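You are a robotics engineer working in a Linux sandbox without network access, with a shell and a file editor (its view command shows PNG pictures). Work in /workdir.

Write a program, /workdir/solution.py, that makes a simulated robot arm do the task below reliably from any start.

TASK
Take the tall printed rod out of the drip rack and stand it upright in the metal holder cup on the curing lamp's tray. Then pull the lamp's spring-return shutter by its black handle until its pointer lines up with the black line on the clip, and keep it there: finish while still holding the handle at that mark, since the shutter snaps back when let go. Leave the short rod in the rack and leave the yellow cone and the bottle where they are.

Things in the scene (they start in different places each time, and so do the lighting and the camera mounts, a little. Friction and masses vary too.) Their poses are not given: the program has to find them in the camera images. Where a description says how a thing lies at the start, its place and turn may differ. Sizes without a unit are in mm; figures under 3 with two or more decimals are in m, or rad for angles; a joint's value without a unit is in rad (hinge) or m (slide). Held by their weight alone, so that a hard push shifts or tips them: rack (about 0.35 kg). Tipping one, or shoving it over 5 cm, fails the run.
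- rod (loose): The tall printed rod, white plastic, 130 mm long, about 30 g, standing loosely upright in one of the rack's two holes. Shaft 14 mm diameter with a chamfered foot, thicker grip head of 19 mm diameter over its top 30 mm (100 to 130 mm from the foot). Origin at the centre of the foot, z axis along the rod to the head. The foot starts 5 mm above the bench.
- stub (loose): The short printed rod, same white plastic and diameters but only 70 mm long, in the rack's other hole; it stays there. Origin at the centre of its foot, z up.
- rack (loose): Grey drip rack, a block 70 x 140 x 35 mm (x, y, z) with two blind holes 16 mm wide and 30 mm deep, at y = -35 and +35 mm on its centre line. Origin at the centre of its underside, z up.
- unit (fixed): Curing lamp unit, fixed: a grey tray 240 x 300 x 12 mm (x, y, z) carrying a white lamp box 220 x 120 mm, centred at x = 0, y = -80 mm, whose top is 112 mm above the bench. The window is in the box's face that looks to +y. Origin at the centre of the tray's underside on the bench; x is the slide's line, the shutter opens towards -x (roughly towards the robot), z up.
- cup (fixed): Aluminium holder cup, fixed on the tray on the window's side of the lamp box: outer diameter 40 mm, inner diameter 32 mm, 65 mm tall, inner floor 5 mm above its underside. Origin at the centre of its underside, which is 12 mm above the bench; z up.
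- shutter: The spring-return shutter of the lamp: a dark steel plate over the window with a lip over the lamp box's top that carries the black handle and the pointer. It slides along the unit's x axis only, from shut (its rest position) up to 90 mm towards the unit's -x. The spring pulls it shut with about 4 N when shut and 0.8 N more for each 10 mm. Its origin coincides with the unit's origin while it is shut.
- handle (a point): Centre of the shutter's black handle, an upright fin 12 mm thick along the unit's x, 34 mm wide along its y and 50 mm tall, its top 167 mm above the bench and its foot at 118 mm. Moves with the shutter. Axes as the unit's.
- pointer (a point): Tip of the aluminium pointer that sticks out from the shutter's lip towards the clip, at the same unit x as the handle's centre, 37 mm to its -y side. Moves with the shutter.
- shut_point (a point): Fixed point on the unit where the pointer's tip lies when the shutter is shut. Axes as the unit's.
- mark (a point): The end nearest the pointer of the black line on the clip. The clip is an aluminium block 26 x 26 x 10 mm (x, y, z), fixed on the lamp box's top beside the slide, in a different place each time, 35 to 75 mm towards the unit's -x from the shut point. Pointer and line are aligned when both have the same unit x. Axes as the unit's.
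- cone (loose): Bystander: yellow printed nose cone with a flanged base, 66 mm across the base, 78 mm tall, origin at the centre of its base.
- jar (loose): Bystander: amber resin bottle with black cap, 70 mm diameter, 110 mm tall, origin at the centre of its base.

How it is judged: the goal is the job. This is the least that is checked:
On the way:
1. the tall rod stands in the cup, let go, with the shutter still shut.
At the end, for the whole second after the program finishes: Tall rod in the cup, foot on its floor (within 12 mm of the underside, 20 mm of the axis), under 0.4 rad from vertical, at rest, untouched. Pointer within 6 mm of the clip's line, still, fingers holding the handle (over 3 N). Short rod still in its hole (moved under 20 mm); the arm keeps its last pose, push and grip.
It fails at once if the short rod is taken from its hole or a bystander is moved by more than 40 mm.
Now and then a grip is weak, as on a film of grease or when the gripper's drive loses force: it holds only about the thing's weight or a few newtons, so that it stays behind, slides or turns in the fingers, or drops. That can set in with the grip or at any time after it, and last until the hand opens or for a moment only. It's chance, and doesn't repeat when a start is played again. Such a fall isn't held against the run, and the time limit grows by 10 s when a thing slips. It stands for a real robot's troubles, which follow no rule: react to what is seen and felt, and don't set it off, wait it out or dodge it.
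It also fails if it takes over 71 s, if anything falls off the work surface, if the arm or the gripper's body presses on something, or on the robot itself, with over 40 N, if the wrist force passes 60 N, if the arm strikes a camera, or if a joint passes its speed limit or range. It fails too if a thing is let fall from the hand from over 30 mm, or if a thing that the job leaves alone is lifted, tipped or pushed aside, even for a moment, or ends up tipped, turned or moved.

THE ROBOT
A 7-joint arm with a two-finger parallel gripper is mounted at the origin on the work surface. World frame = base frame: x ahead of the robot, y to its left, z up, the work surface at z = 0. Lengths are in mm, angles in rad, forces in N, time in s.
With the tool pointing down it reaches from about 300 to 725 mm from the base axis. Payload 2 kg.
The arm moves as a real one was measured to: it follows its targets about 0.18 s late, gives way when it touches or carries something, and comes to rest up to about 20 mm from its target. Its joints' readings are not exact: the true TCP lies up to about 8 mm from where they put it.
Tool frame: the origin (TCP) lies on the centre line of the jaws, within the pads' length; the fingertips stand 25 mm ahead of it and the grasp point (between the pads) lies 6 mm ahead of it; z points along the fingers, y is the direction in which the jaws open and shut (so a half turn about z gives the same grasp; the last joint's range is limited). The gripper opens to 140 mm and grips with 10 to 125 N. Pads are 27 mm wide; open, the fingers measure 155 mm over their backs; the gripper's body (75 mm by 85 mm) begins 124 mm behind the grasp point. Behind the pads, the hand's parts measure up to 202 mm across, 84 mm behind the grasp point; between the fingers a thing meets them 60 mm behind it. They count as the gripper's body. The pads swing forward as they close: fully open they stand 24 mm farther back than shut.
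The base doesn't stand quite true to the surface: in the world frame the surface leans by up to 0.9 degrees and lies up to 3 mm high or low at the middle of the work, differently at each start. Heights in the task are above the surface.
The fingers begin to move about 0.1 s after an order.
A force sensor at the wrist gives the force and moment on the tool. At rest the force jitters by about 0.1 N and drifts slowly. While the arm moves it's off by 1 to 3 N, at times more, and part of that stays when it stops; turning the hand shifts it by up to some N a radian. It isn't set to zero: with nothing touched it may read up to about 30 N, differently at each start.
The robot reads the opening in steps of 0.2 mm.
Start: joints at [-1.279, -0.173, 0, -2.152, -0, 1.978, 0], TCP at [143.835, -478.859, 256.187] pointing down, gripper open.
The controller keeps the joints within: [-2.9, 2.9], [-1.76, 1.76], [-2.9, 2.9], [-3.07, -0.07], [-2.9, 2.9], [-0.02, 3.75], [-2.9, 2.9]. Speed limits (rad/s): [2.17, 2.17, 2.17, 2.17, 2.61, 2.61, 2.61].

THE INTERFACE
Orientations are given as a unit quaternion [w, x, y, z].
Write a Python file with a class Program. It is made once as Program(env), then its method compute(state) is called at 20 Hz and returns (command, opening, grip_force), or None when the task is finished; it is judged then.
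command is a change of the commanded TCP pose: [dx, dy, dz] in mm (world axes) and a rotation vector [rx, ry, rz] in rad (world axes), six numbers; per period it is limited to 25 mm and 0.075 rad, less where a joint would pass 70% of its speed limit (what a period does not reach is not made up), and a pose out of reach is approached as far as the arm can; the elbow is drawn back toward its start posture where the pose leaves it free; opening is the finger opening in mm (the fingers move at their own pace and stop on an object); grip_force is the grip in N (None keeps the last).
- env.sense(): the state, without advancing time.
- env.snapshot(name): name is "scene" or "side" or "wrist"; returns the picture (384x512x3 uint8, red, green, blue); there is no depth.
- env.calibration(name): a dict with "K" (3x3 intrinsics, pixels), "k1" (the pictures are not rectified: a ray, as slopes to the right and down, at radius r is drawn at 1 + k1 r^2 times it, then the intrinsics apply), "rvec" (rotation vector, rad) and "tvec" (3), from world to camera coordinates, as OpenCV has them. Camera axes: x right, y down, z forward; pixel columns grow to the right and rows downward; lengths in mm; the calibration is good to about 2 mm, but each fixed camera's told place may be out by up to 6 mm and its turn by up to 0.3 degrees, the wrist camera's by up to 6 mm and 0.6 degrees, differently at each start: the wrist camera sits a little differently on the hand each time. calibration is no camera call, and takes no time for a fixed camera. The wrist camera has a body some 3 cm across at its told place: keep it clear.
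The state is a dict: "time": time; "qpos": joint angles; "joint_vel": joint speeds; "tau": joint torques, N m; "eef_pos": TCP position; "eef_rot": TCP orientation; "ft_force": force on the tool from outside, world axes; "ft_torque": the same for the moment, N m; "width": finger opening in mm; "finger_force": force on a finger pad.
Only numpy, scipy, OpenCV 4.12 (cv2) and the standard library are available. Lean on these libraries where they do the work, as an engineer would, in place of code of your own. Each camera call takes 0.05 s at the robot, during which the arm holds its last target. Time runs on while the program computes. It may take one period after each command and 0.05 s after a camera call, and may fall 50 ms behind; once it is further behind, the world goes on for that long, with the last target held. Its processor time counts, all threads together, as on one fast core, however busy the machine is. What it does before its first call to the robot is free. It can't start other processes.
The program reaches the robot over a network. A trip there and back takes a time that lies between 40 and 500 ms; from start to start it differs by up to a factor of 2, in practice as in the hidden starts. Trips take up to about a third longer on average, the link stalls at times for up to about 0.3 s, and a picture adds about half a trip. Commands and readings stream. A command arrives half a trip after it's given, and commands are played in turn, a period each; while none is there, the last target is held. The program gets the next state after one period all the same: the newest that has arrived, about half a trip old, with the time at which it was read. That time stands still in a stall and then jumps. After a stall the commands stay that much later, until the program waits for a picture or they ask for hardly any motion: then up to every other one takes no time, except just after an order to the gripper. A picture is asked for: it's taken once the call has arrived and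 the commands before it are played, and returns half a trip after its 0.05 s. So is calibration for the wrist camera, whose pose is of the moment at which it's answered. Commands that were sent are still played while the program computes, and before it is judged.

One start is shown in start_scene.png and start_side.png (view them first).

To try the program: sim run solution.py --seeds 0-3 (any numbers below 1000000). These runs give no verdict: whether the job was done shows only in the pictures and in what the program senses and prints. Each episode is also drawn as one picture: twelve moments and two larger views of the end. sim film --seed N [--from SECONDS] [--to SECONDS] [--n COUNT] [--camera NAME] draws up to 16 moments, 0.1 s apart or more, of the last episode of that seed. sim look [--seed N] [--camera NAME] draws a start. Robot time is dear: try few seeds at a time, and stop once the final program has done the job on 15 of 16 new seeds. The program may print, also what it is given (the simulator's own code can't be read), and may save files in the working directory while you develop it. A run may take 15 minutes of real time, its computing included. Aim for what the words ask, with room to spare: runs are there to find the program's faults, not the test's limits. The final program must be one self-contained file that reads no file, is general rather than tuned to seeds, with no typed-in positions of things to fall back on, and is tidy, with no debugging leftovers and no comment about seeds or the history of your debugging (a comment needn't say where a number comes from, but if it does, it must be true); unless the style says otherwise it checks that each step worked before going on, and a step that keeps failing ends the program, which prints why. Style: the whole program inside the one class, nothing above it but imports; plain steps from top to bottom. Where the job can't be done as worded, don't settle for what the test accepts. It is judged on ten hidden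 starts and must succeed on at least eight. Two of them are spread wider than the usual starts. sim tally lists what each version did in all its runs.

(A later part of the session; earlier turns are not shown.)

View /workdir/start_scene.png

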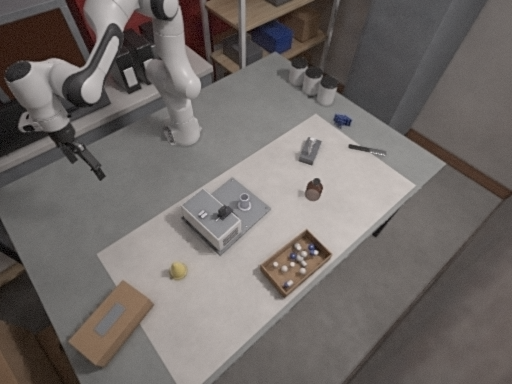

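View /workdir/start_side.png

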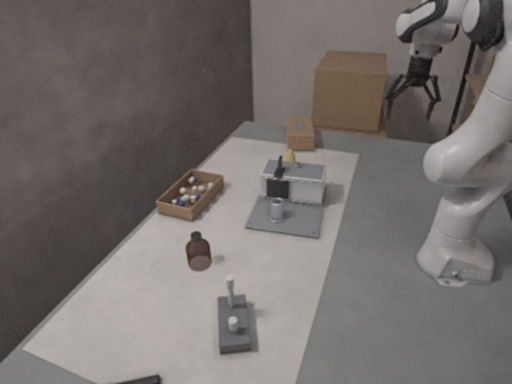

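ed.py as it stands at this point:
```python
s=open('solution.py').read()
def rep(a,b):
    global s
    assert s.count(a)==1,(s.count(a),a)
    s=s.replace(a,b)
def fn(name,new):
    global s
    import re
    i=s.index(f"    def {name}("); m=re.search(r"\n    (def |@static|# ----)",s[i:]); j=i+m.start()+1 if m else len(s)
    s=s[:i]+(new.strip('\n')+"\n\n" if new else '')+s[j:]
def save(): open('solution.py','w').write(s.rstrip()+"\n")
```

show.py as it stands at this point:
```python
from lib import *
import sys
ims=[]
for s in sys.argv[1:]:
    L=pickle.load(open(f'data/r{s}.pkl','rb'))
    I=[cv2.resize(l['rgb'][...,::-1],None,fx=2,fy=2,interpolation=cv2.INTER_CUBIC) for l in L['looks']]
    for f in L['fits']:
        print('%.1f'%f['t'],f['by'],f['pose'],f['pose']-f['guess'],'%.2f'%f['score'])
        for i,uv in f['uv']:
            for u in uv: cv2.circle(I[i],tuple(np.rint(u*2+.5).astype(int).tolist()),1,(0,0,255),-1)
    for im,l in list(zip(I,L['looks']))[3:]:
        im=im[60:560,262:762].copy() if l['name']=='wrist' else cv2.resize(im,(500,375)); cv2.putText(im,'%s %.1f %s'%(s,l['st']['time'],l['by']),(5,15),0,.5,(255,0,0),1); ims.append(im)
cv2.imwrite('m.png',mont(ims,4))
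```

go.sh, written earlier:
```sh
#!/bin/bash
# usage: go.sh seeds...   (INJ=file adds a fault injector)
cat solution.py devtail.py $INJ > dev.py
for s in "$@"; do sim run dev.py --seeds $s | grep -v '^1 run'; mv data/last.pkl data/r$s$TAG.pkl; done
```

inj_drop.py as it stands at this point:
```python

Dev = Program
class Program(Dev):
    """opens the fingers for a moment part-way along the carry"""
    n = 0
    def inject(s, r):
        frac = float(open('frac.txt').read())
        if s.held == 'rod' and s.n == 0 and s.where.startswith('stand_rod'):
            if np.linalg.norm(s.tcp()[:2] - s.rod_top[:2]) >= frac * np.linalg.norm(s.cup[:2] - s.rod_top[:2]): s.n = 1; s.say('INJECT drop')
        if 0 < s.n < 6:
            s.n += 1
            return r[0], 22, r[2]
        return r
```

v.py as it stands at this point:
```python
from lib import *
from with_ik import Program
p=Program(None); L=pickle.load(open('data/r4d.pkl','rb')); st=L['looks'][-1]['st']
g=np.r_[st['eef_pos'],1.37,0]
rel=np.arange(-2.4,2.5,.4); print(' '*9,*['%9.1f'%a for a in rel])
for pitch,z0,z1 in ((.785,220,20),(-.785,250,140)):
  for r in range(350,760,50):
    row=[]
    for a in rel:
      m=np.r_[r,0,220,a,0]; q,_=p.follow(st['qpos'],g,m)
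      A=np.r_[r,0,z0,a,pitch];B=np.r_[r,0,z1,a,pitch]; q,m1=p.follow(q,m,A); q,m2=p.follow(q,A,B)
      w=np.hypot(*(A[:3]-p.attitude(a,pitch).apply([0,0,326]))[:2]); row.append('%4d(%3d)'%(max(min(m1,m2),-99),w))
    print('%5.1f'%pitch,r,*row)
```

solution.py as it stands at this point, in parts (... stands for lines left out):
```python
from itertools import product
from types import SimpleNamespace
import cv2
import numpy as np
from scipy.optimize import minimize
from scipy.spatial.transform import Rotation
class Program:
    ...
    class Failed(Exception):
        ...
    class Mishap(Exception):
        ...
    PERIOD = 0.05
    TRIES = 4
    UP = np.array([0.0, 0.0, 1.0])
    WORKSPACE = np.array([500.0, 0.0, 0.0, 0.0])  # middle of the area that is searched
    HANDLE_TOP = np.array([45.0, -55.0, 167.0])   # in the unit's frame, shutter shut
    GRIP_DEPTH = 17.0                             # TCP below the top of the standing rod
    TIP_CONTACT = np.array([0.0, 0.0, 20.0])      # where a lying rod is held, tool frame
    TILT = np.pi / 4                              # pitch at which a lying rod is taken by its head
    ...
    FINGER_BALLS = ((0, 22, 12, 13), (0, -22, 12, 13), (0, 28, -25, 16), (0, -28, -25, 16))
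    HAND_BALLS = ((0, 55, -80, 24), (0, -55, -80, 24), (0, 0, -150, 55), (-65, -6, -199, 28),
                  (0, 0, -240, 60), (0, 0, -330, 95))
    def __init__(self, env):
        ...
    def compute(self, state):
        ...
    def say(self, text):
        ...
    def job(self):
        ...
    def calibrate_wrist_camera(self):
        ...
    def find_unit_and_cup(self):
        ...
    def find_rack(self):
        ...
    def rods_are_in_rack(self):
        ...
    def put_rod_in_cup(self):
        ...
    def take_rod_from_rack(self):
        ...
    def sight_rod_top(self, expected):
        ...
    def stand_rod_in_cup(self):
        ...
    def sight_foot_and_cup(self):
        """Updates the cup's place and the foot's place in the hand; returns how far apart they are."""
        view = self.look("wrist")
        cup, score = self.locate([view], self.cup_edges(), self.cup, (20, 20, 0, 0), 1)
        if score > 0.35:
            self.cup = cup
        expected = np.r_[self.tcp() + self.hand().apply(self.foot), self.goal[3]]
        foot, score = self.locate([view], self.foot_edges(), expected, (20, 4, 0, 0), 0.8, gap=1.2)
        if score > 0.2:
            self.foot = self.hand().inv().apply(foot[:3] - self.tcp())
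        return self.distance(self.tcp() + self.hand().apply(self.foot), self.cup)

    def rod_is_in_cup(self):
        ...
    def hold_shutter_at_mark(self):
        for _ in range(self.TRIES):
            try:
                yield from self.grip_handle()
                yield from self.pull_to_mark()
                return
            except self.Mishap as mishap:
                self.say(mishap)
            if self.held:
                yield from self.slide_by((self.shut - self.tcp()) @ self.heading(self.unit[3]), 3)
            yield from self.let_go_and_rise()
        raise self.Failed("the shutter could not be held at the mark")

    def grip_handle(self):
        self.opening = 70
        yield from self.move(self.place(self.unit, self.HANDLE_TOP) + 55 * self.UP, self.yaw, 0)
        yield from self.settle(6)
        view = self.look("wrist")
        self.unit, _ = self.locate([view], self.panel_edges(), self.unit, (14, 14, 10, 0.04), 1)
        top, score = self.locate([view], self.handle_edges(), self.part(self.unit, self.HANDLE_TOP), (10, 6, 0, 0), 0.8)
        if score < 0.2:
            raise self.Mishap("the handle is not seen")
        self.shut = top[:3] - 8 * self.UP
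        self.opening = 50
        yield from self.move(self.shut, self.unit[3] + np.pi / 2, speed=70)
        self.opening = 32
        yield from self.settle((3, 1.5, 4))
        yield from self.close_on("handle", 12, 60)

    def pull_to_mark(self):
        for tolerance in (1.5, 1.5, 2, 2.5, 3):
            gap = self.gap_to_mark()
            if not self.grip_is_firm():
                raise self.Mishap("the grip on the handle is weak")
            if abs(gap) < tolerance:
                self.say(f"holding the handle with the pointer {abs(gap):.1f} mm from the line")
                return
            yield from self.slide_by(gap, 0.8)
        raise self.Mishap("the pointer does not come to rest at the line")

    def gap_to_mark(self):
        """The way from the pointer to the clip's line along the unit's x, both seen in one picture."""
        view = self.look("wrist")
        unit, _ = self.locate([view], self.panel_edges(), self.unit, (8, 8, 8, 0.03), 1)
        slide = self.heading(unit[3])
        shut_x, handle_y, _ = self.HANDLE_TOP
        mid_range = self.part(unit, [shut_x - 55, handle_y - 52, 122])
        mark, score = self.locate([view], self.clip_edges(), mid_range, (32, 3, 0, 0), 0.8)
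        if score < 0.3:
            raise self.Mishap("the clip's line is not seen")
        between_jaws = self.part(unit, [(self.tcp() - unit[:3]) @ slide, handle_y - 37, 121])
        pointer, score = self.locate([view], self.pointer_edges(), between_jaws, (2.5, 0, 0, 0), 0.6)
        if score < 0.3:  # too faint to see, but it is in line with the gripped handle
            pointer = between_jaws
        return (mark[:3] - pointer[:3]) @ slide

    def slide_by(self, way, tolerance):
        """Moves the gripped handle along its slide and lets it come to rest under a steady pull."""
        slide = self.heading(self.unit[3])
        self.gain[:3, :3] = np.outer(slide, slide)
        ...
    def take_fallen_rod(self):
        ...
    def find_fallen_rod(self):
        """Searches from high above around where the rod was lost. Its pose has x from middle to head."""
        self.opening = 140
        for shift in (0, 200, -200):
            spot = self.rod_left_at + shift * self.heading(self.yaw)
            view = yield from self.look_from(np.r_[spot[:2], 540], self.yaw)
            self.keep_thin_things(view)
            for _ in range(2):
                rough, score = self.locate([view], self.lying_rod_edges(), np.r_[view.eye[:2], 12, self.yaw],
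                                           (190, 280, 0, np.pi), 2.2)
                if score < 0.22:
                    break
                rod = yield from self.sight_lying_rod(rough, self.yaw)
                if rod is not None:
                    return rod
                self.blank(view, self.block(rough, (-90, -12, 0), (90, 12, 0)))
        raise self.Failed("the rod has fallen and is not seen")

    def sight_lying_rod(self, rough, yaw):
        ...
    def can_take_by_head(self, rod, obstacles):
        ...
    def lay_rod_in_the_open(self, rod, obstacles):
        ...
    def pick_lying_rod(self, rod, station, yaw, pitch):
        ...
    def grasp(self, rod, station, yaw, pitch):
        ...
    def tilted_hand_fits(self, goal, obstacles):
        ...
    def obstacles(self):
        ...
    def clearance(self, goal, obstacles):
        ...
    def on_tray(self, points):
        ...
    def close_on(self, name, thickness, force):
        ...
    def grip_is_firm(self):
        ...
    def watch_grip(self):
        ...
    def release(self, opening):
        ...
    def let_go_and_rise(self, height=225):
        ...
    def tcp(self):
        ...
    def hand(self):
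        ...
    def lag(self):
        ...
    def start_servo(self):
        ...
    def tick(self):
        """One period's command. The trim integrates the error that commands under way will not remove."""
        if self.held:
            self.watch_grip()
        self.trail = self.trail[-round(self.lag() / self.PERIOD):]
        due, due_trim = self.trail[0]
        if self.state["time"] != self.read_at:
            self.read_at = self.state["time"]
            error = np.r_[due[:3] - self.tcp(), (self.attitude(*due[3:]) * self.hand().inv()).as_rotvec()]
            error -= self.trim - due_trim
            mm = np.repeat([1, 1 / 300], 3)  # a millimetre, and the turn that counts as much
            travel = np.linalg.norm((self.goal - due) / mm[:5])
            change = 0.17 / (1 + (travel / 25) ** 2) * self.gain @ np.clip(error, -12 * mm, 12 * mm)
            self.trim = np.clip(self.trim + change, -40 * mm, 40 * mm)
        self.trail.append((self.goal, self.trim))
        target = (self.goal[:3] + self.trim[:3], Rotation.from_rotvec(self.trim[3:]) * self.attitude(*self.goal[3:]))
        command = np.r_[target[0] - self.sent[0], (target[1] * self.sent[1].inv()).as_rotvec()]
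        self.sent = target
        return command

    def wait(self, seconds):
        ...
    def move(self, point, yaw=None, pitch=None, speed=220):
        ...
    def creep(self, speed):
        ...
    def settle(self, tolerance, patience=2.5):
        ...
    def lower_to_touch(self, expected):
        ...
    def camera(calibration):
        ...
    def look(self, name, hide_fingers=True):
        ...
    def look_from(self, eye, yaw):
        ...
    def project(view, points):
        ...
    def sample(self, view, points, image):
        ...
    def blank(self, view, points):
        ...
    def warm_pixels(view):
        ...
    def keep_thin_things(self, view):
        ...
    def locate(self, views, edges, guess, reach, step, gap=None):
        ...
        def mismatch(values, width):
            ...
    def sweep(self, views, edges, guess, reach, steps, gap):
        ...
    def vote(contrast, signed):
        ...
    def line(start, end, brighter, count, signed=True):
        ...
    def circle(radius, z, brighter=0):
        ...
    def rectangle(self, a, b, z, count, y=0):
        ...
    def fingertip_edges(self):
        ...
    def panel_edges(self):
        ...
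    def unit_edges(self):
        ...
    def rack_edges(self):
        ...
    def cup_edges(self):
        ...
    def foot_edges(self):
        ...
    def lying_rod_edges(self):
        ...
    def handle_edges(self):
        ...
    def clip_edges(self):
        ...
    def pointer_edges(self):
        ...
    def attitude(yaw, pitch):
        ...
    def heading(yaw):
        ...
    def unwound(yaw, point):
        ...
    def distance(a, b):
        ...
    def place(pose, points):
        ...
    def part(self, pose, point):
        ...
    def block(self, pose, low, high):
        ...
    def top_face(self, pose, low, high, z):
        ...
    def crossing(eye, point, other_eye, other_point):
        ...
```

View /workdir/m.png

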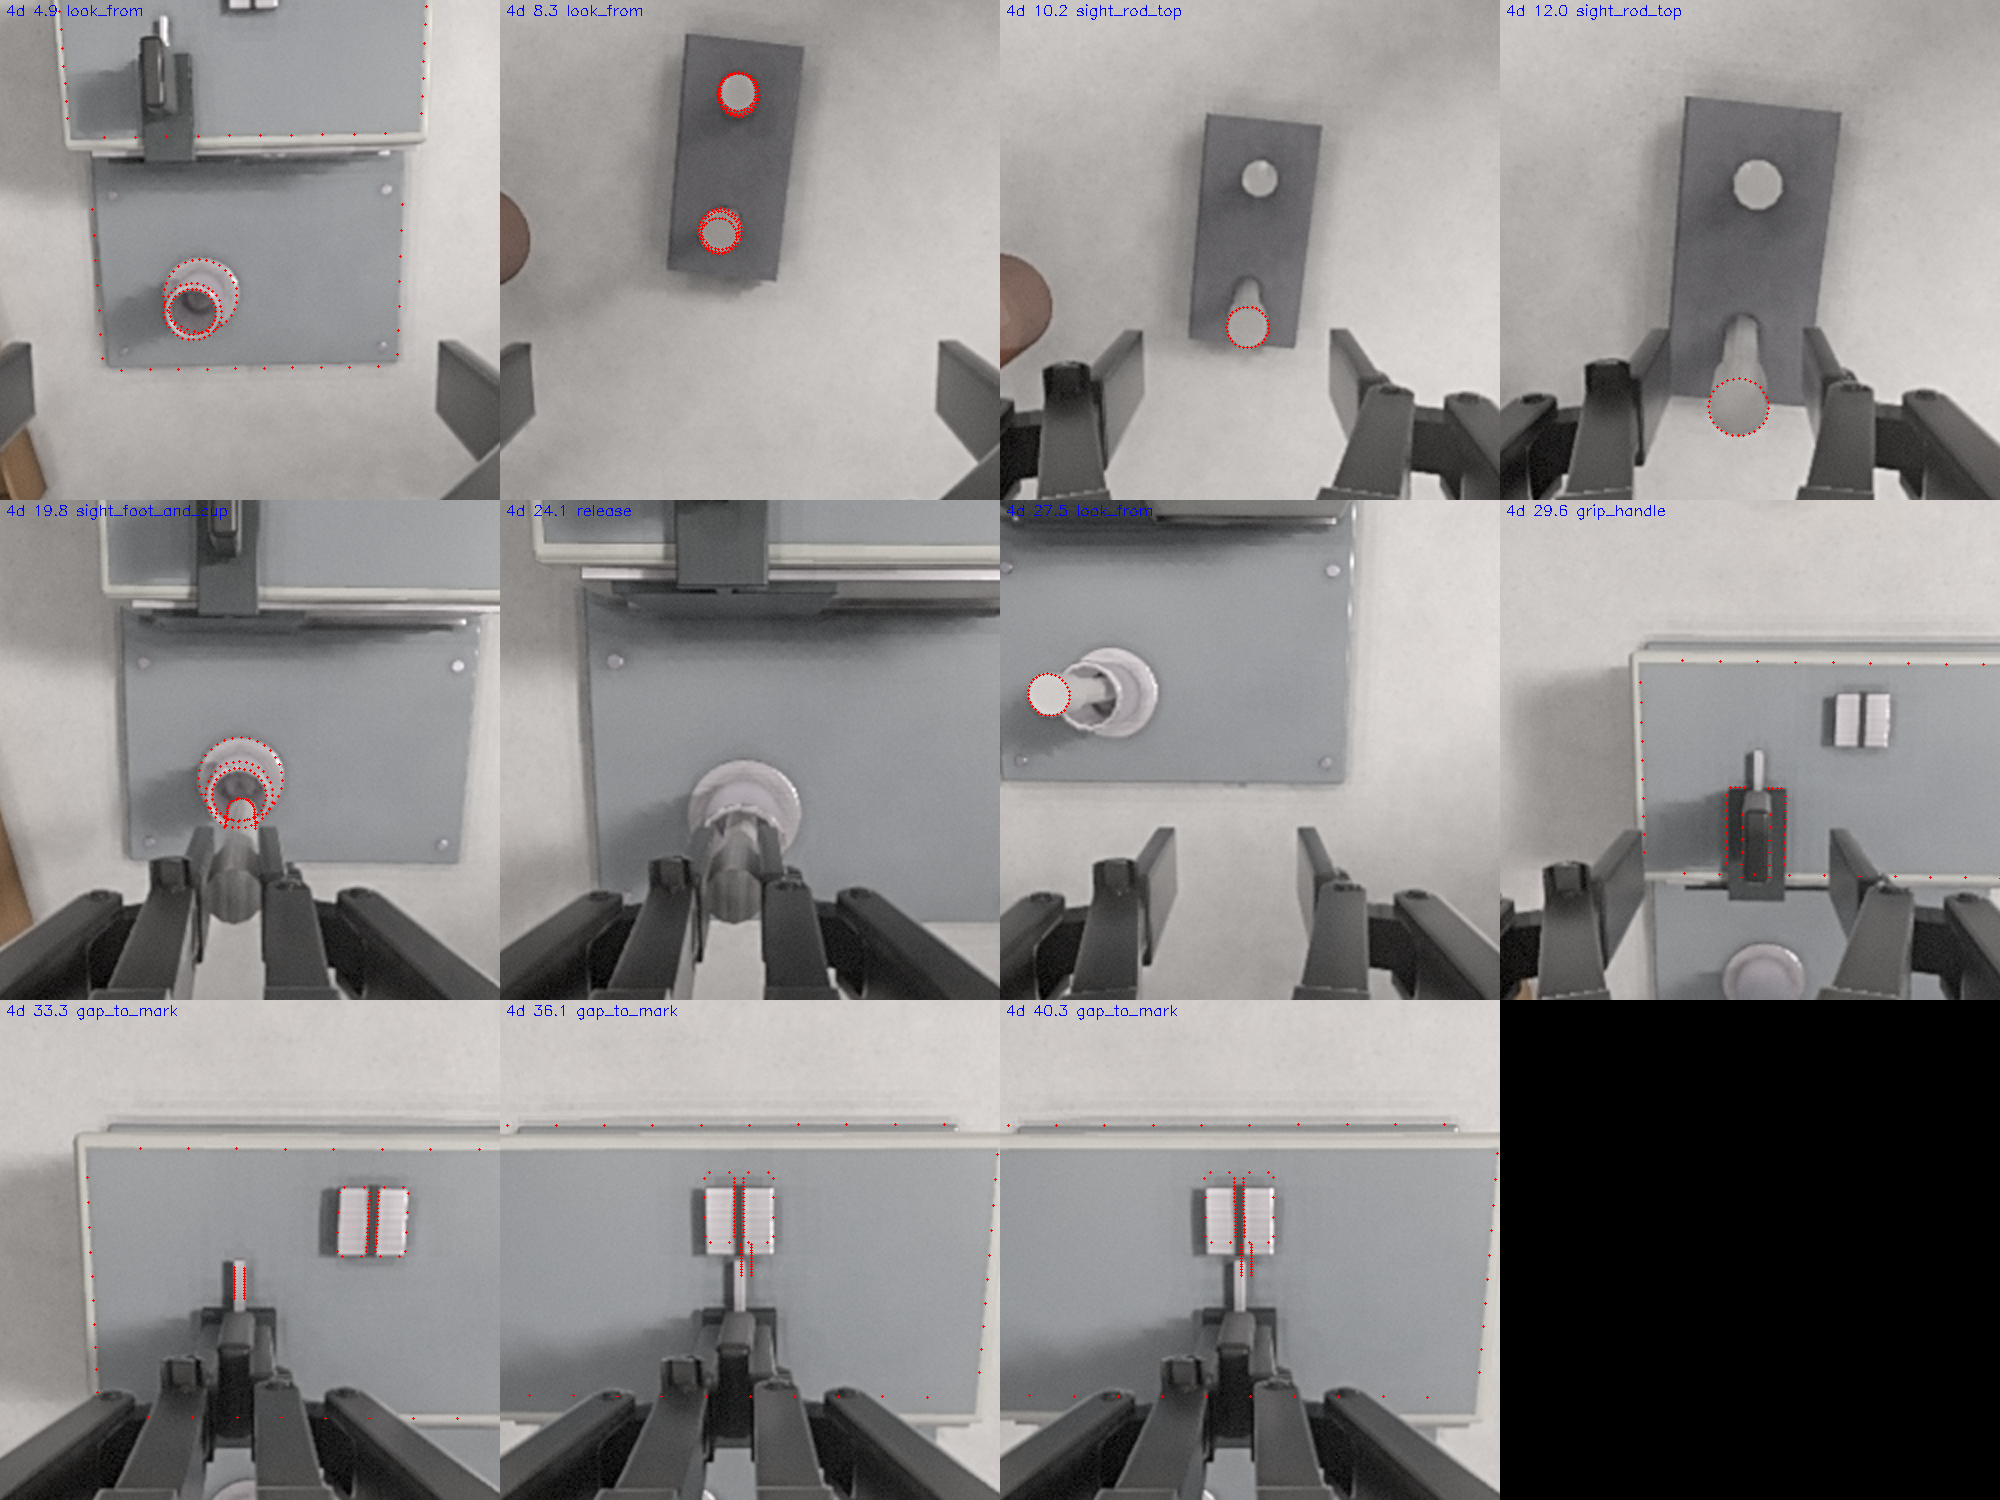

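```bash
cd /workdir; python3 - <<'E'
from ed import *
fn("gap_to_mark",'''
    def gap_to_mark(self):
        """The way from the pointer to the clip's line along the unit's x, both seen in one picture."""
        view = self.look("wrist")
        slide = self.heading(self.unit[3])
        mid_range = self.part(self.handle_top, [-55, -52, -45])
        mark, score = self.locate([view], self.clip_edges(), mid_range, (32, 9, 0, 0), 0.8)
        if score < 0.3:
            raise self.Mishap("the clip's line is not seen")
        between_jaws = self.part(mark, [(self.tcp() - mark[:3]) @ slide, 16, -1])
        pointer, score = self.locate([view], self.pointer_edges(), between_jaws, (3, 0, 0, 0), 0.6)
        if score < 0.3:  # too faint to see, but it is in line with the gripped handle
            pointer = between_jaws
        return (mark[:3] - pointer[:3]) @ slide
''')
rep('''        top, score = self.locate([view], self.handle_edges(), self.part(self.unit, self.HANDLE_TOP), (10, 6, 0, 0), 0.8)
''','''        expected = self.part(self.unit, self.HANDLE_TOP)
        self.handle_top, score = self.locate([view], self.handle_edges(), expected, (10, 12, 0, 0), 0.8)
''')
rep("        self.shut = top[:3] - 8 * self.UP\n","")
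rep("self.move(self.shut, self","self.move(self.handle_top[:3] - 8 * self.UP, self")
rep("(self.shut - self.tcp())","(self.handle_top[:3] - self.tcp())")
rep("            if self.held:\n                yield from self.slide_by","            if self.held:  # lead the shutter back rather than let it snap\n                yield from self.slide_by")
rep("(1.5, 1.5, 2, 2.5, 3)","(1.8, 1.8, 2, 2.5, 3)")
save()
E
sed -i "s/s.where.startswith('stand_rod')/'stand_rod' in s.where/" inj_drop.py
echo 0.15 > frac.txt; INJ=inj_drop.py TAG=d ./go.sh 4;  python3 show.py 4d | tail -n +13
```

View /workdir/m.png

```text
seed 4: ran (71.39 s, 1.0 s of it while the program computed)
  peaks (forces smoothed over 0.04 s; joint_speed as a share of its limit): {'wrist_N': 8.44, 'joint_speed': 0.72}
  printed:
    17.5 s: INJECT drop
    18.0 s: the rod is not between the fingers
    61.2 s: the rod stands in the cup
    70.0 s: holding the handle with the pointer 0.2 mm from the line
seed 4 drawn, picture: /workdir/pics/film_39_4.png
12.0 sight_rod_top [551.75 269.06 135.69   0.  ] [-1.47  2.74  0.    0.  ] 0.60
21.2 find_fallen_rod [645.49   6.23  12.    -0.91] [  62.25 -140.29    0.     -2.29] 0.53
24.1 sight_lying_rod [638.37   9.41   8.87  -0.9 ] [-7.12  3.18  0.    0.01] 0.49
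24.1 sight_lying_rod [637.97   9.09   8.87   2.27] [-7.52  2.86  0.    0.04] 0.34
28.3 pick_lying_rod [635.05   8.99   8.87  -0.9 ] [-3.32 -0.42  0.    0.  ] 0.42
39.7 sight_lying_rod [434.5  104.31   8.87  -0.94] [-3.88 -5.1   0.    0.01] 0.45
39.7 sight_lying_rod [435.22 103.88   8.87   2.16] [-3.16 -5.53  0.   -0.02] 0.33
43.3 pick_lying_rod [425.82 110.91   8.87  -0.93] [-8.67  6.6   0.    0.01] 0.36
51.7 sight_foot_and_cup [ 631.74 -101.31   12.37   -0.2 ] [8.43 3.41 0.   0.  ] 0.51
51.7 sight_foot_and_cup [627.67 -99.05 120.34   0.23] [10.57  2.81  0.    0.  ] 0.28
53.1 sight_foot_and_cup [ 627.24 -101.05   12.37   -0.2 ] [-4.5   0.26  0.    0.  ] 0.56
53.1 sight_foot_and_cup [ 635.01 -104.09  121.86    0.23] [ 0.96 -0.98  0.    0.  ] 0.39
61.2 rod_is_in_cup [639.44 -94.33 145.37  -0.2 ] [12.2   6.72  0.    0.  ] 0.33
61.2 rod_is_in_cup [639.88 -94.2  145.37  -0.2 ] [12.64  6.85  0.    0.  ] 0.29
63.4 grip_handle [ 563.06 -181.61   -1.45   -0.19] [-5.33  3.21 -1.81  0.  ] 0.31
63.4 grip_handle [ 597.35 -243.37  165.55   -0.19] [0.74 0.88 0.   0.  ] 0.57
67.1 gap_to_mark [ 538.95 -283.38  120.55   -0.19] [5.59 0.41 0.   0.  ] 0.76
67.1 gap_to_mark [ 591.67 -277.44  119.55   -0.19] [ 1.84 -0.36  0.    0.  ] 0.59
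70.0 gap_to_mark [ 539.8  -281.82  120.55   -0.19] [6.44 1.97 0.   0.  ] 0.76
70.0 gap_to_mark [ 542.71 -266.09  119.55   -0.19] [ 2.02 -0.4   0.    0.  ] 0.60
```

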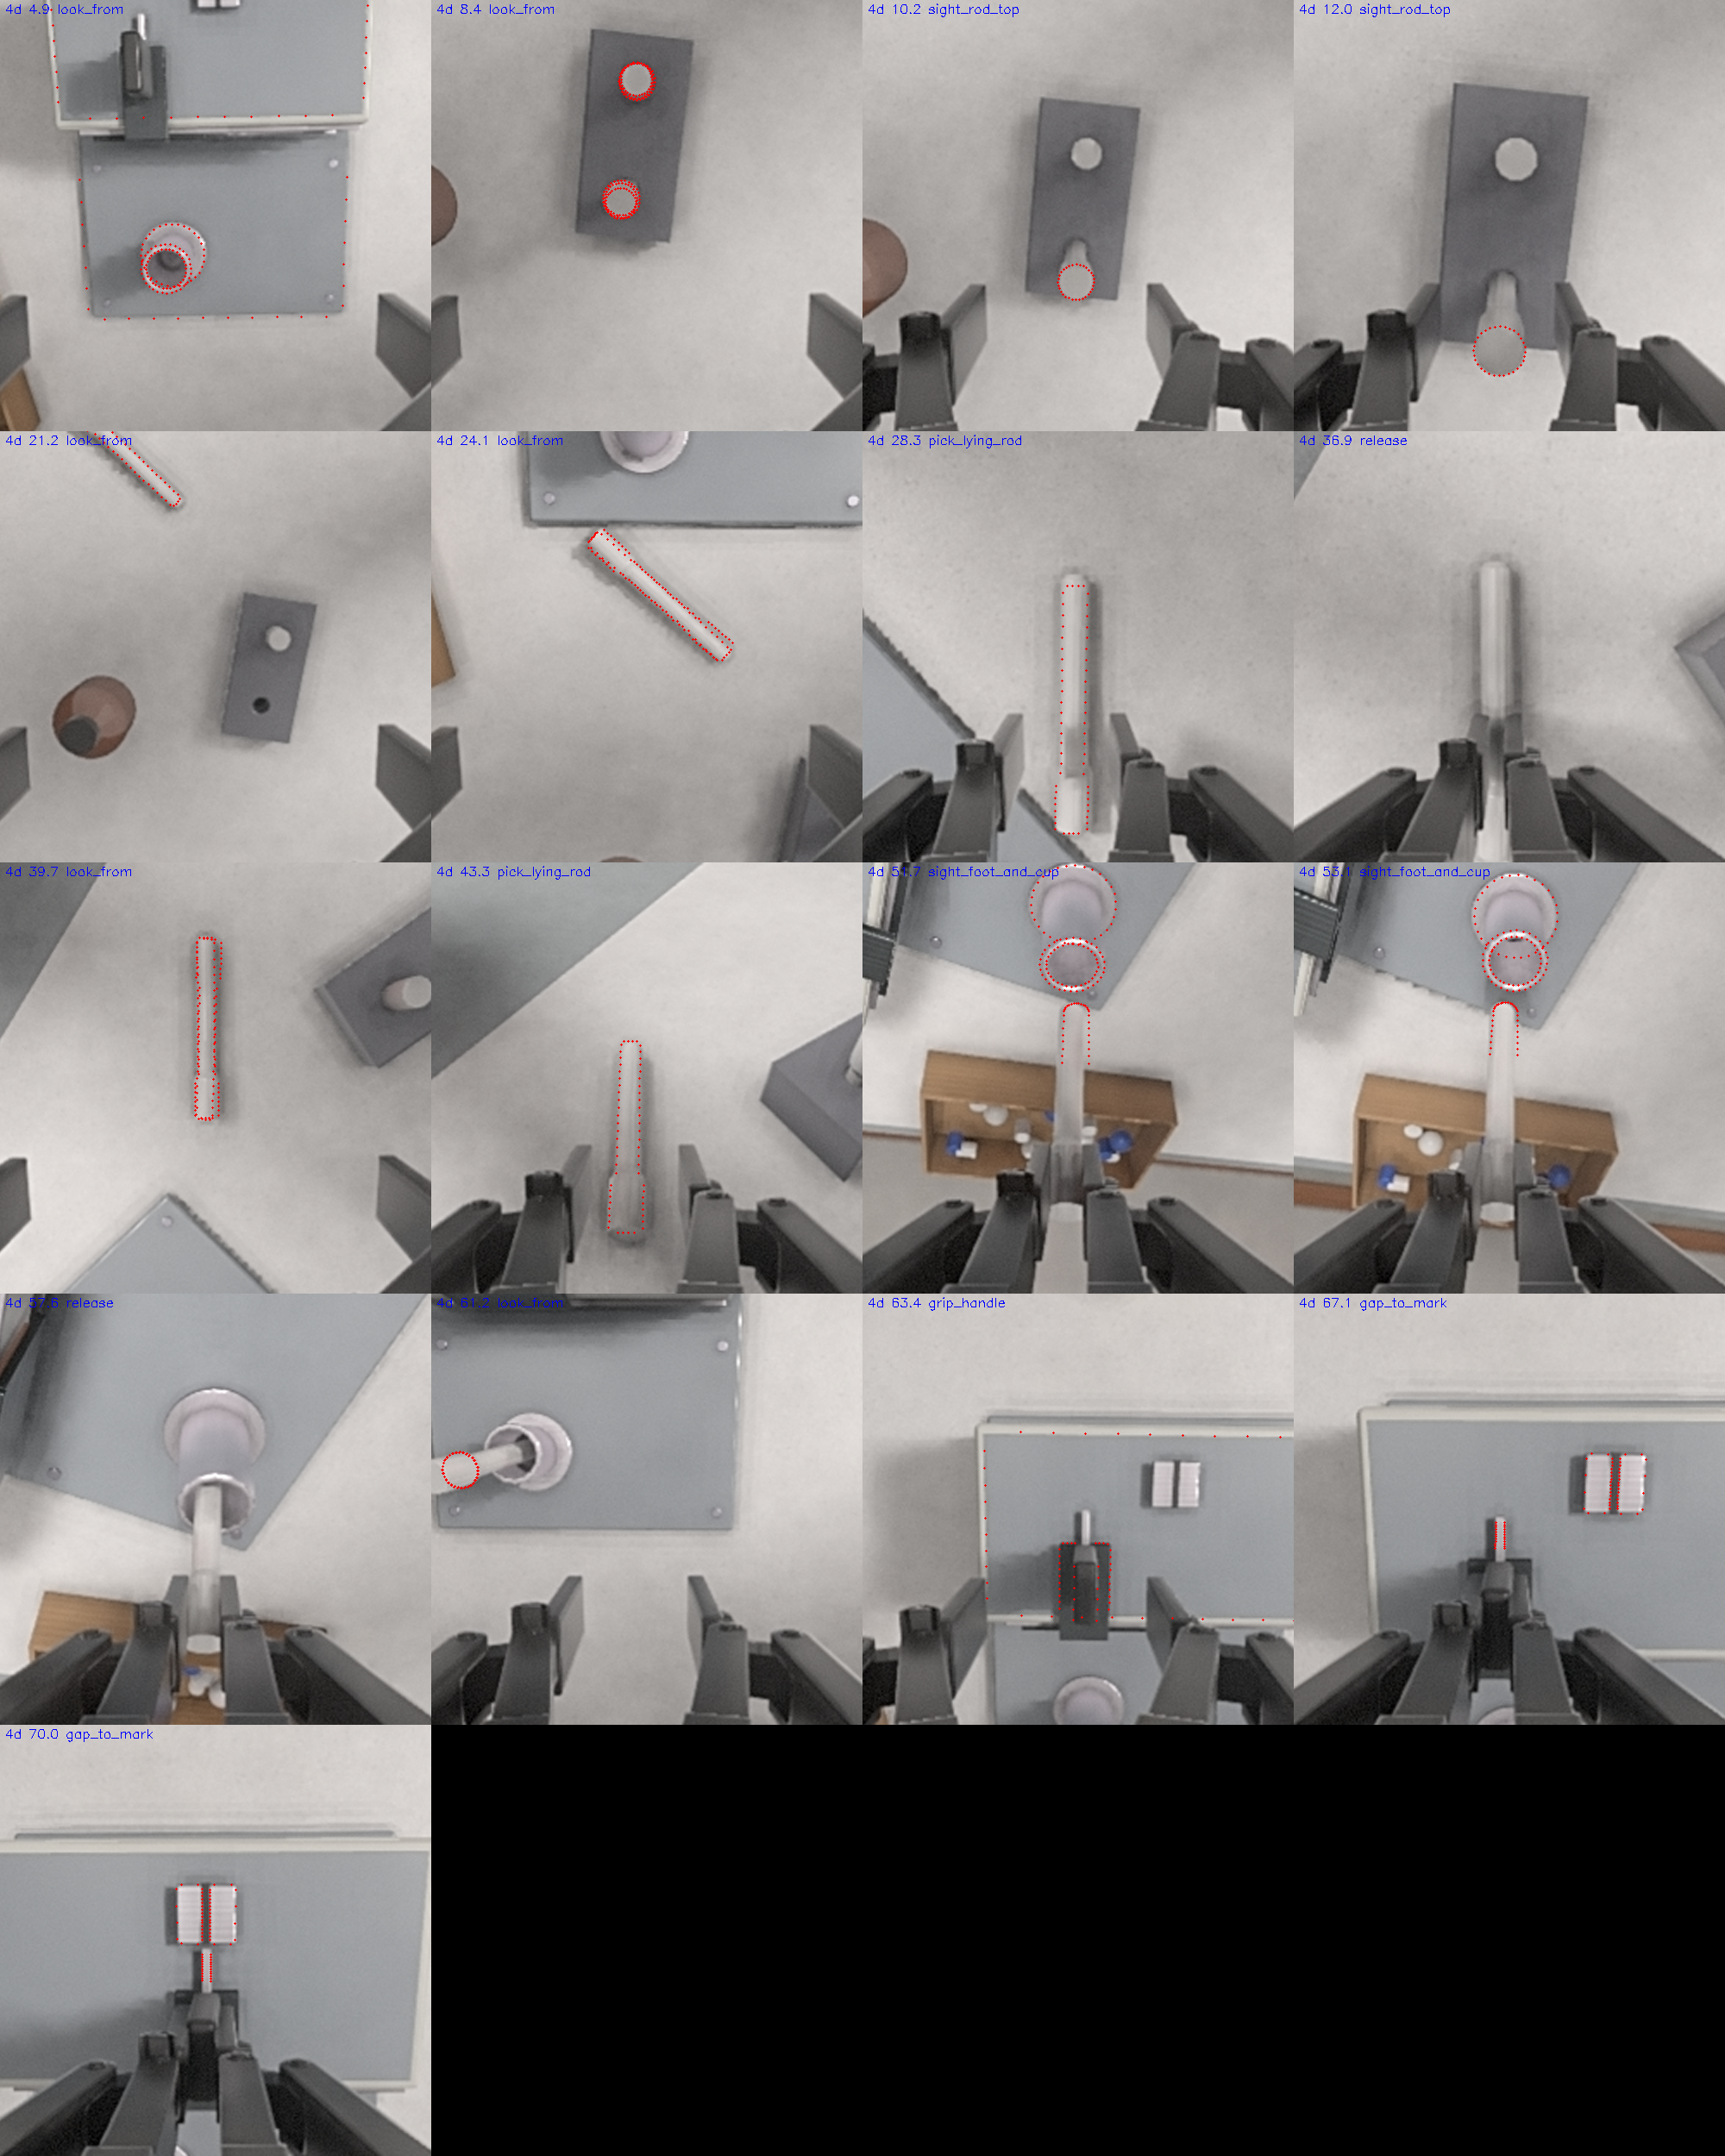

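```bash
cd /workdir; python3 - <<'E'
from ed import *
rep('''        foot, score = self.locate([view], self.foot_edges(), expected, (20, 4, 0, 0), 0.8, gap=1.2)
        if score > 0.2:
''','''        foot, score = self.locate([view], self.foot_edges(), expected, (18, 4, 0, 0), 0.8, gap=1.2)
        if score > 0.2 and self.upright[1] == 0:  # only from above is the foot seen against the cup's dark inside
''')
rep("for shift in (0, 200, -200):","for shift in (-30, 170, -230):")
save()
import pickle,numpy as np
L=pickle.load(open('data/r4d.pkl','rb'))
for l in L['log']:
    v=abs(l[0]['joint_vel'])/[2.17,2.17,2.17,2.17,2.61,2.61,2.61]
    if v.max()>.6: print(round(l[0]['time'],1),v.argmax(),round(v.max(),2),l[5][-40:])
E
cat > inj_weak.py <<'E'

Dev = Program
class Program(Dev):
    """caps the grip force until the hand next opens: once during the lift, once during the pull"""
    done = (); weak = False; n = 0
    def inject(s, r):
        s.n = s.n + 1 if s.held else 0
        if s.held and s.held not in s.done and s.n == (15 if s.held == 'rod' else 30):
            s.done += (s.held,); s.weak = True; s.say('INJECT weak')
        if r[1] > 20: s.weak = False
        return (r[0], r[1], 10) if s.weak else r
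E
INJ=inj_weak.py TAG=w ./go.sh 12; echo 0.5 > frac.txt; INJ=inj_drop.py TAG=d ./go.sh 9;  echo 0.62 > frac.txt; INJ=inj_drop.py TAG=d ./go.sh 7; python3 show.py 7d | tail -n +13; cp m.png m2.png;  python3 show.py 9d | tail -n +13
```

View /workdir/m.png

View /workdir/m2.png

```text
50.4 6 0.65 put_rod_in_cup/stand_rod_in_cup/move
50.4 6 0.69 put_rod_in_cup/stand_rod_in_cup/move
50.5 6 0.71 put_rod_in_cup/stand_rod_in_cup/move
50.5 6 0.72 put_rod_in_cup/stand_rod_in_cup/move
50.6 6 0.72 put_rod_in_cup/stand_rod_in_cup/move
50.6 6 0.71 put_rod_in_cup/stand_rod_in_cup/move
50.7 6 0.71 put_rod_in_cup/stand_rod_in_cup/move
50.7 6 0.7 put_rod_in_cup/stand_rod_in_cup/move
50.8 6 0.66 put_rod_in_cup/stand_rod_in_cup/move
52.1 4 0.63 _rod_in_cup/stand_rod_in_cup/settle/wait
52.2 6 0.66 _rod_in_cup/stand_rod_in_cup/settle/wait
52.2 6 0.61 _rod_in_cup/stand_rod_in_cup/settle/wait
seed 12: ran (37.25 s, 0.45 s of it while the program computed)
  peaks (forces smoothed over 0.04 s; joint_speed as a share of its limit): {'wrist_N': 9.64, 'joint_speed': 0.56}
  printed:
    13.7 s: INJECT weak
    27.2 s: the rod stands in the cup
    34.2 s: INJECT weak
    35.9 s: holding the handle with the pointer 0.5 mm from the line
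seed 12 drawn, picture: /workdir/pics/film_40_12.png
seed 9: ran (25.57 s, 0.94 s of it while the program computed)
  peaks (forces smoothed over 0.04 s; joint_speed as a share of its limit): {'wrist_N': 1.51, 'joint_speed': 0.35}
  printed:
    18.1 s: INJECT drop
    18.7 s: the rod is not between the fingers
    24.2 s: stopped: the fallen rod lies where the fingers cannot take it
seed 9 drawn, picture: /workdir/pics/film_41_9.png
seed 7: stopped at 71.00 s: out of time (71.0 s, 0.92 s of it while the program computed)
  peaks (forces smoothed over 0.04 s; joint_speed as a share of its limit): {'wrist_N': 6.55, 'joint_speed': 0.63}
  printed:
    21.3 s: INJECT drop
    21.9 s: the rod is not between the fingers
    69.5 s: the rod stands in the cup
seed 7 drawn, picture: /workdir/pics/film_42_7.png
14.5 sight_rod_top [467.67 332.7  140.56   0.  ] [-3.49  1.78  0.    0.  ] 0.57
25.3 find_fallen_rod [ 618.18 -104.01   12.      4.08] [ -2.65 -74.43   0.     2.64] 0.70
27.7 sight_lying_rod [ 616.34 -102.05   21.64    4.09] [-1.84  1.96  0.    0.01] 0.67
27.7 sight_lying_rod [ 615.22 -103.5    21.64    7.23] [-2.96  0.51  0.    0.02] 0.56
29.9 pick_lying_rod [617.46 -97.32  21.64   4.09] [1.11 4.73 0.   0.  ] 0.60
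47.3 sight_lying_rod [ 419.06 -104.74    9.64    1.45] [ 2.72 -2.69  0.   -0.01] 0.53
47.3 sight_lying_rod [ 419.26 -104.48    9.64    4.59] [ 2.91 -2.43  0.   -0.01] 0.44
50.5 pick_lying_rod [ 426.45 -102.46    9.64    1.46] [7.38 2.28 0.   0.  ] 0.43
59.4 sight_foot_and_cup [672.37 -76.8   13.14  -0.14] [-5.65  2.82  0.    0.  ] 0.71
59.4 sight_foot_and_cup [671.92 -95.52 124.74   1.28] [ -3.14 -17.84   0.     0.  ] 0.21
61.4 sight_foot_and_cup [673.17 -75.82  13.14  -0.14] [0.8  0.97 0.   0.  ] 0.71
61.4 sight_foot_and_cup [665.74 -84.05 123.3    1.28] [-6.38 -7.48  0.    0.  ] 0.21
12.2 sight_rod_top [468.6  419.63 135.06   0.  ] [-2.4   3.42  0.    0.  ] 0.46
21.7 find_fallen_rod [618.58 147.1   12.    -0.6 ] [138.84  53.14   0.    -2.31] 0.39
24.2 sight_lying_rod [618.06 153.42  11.48  -0.59] [-0.52  6.33  0.    0.  ] 0.36
24.2 sight_lying_rod [618.35 154.07  11.48   2.51] [-0.23  6.98  0.   -0.03] 0.25
```

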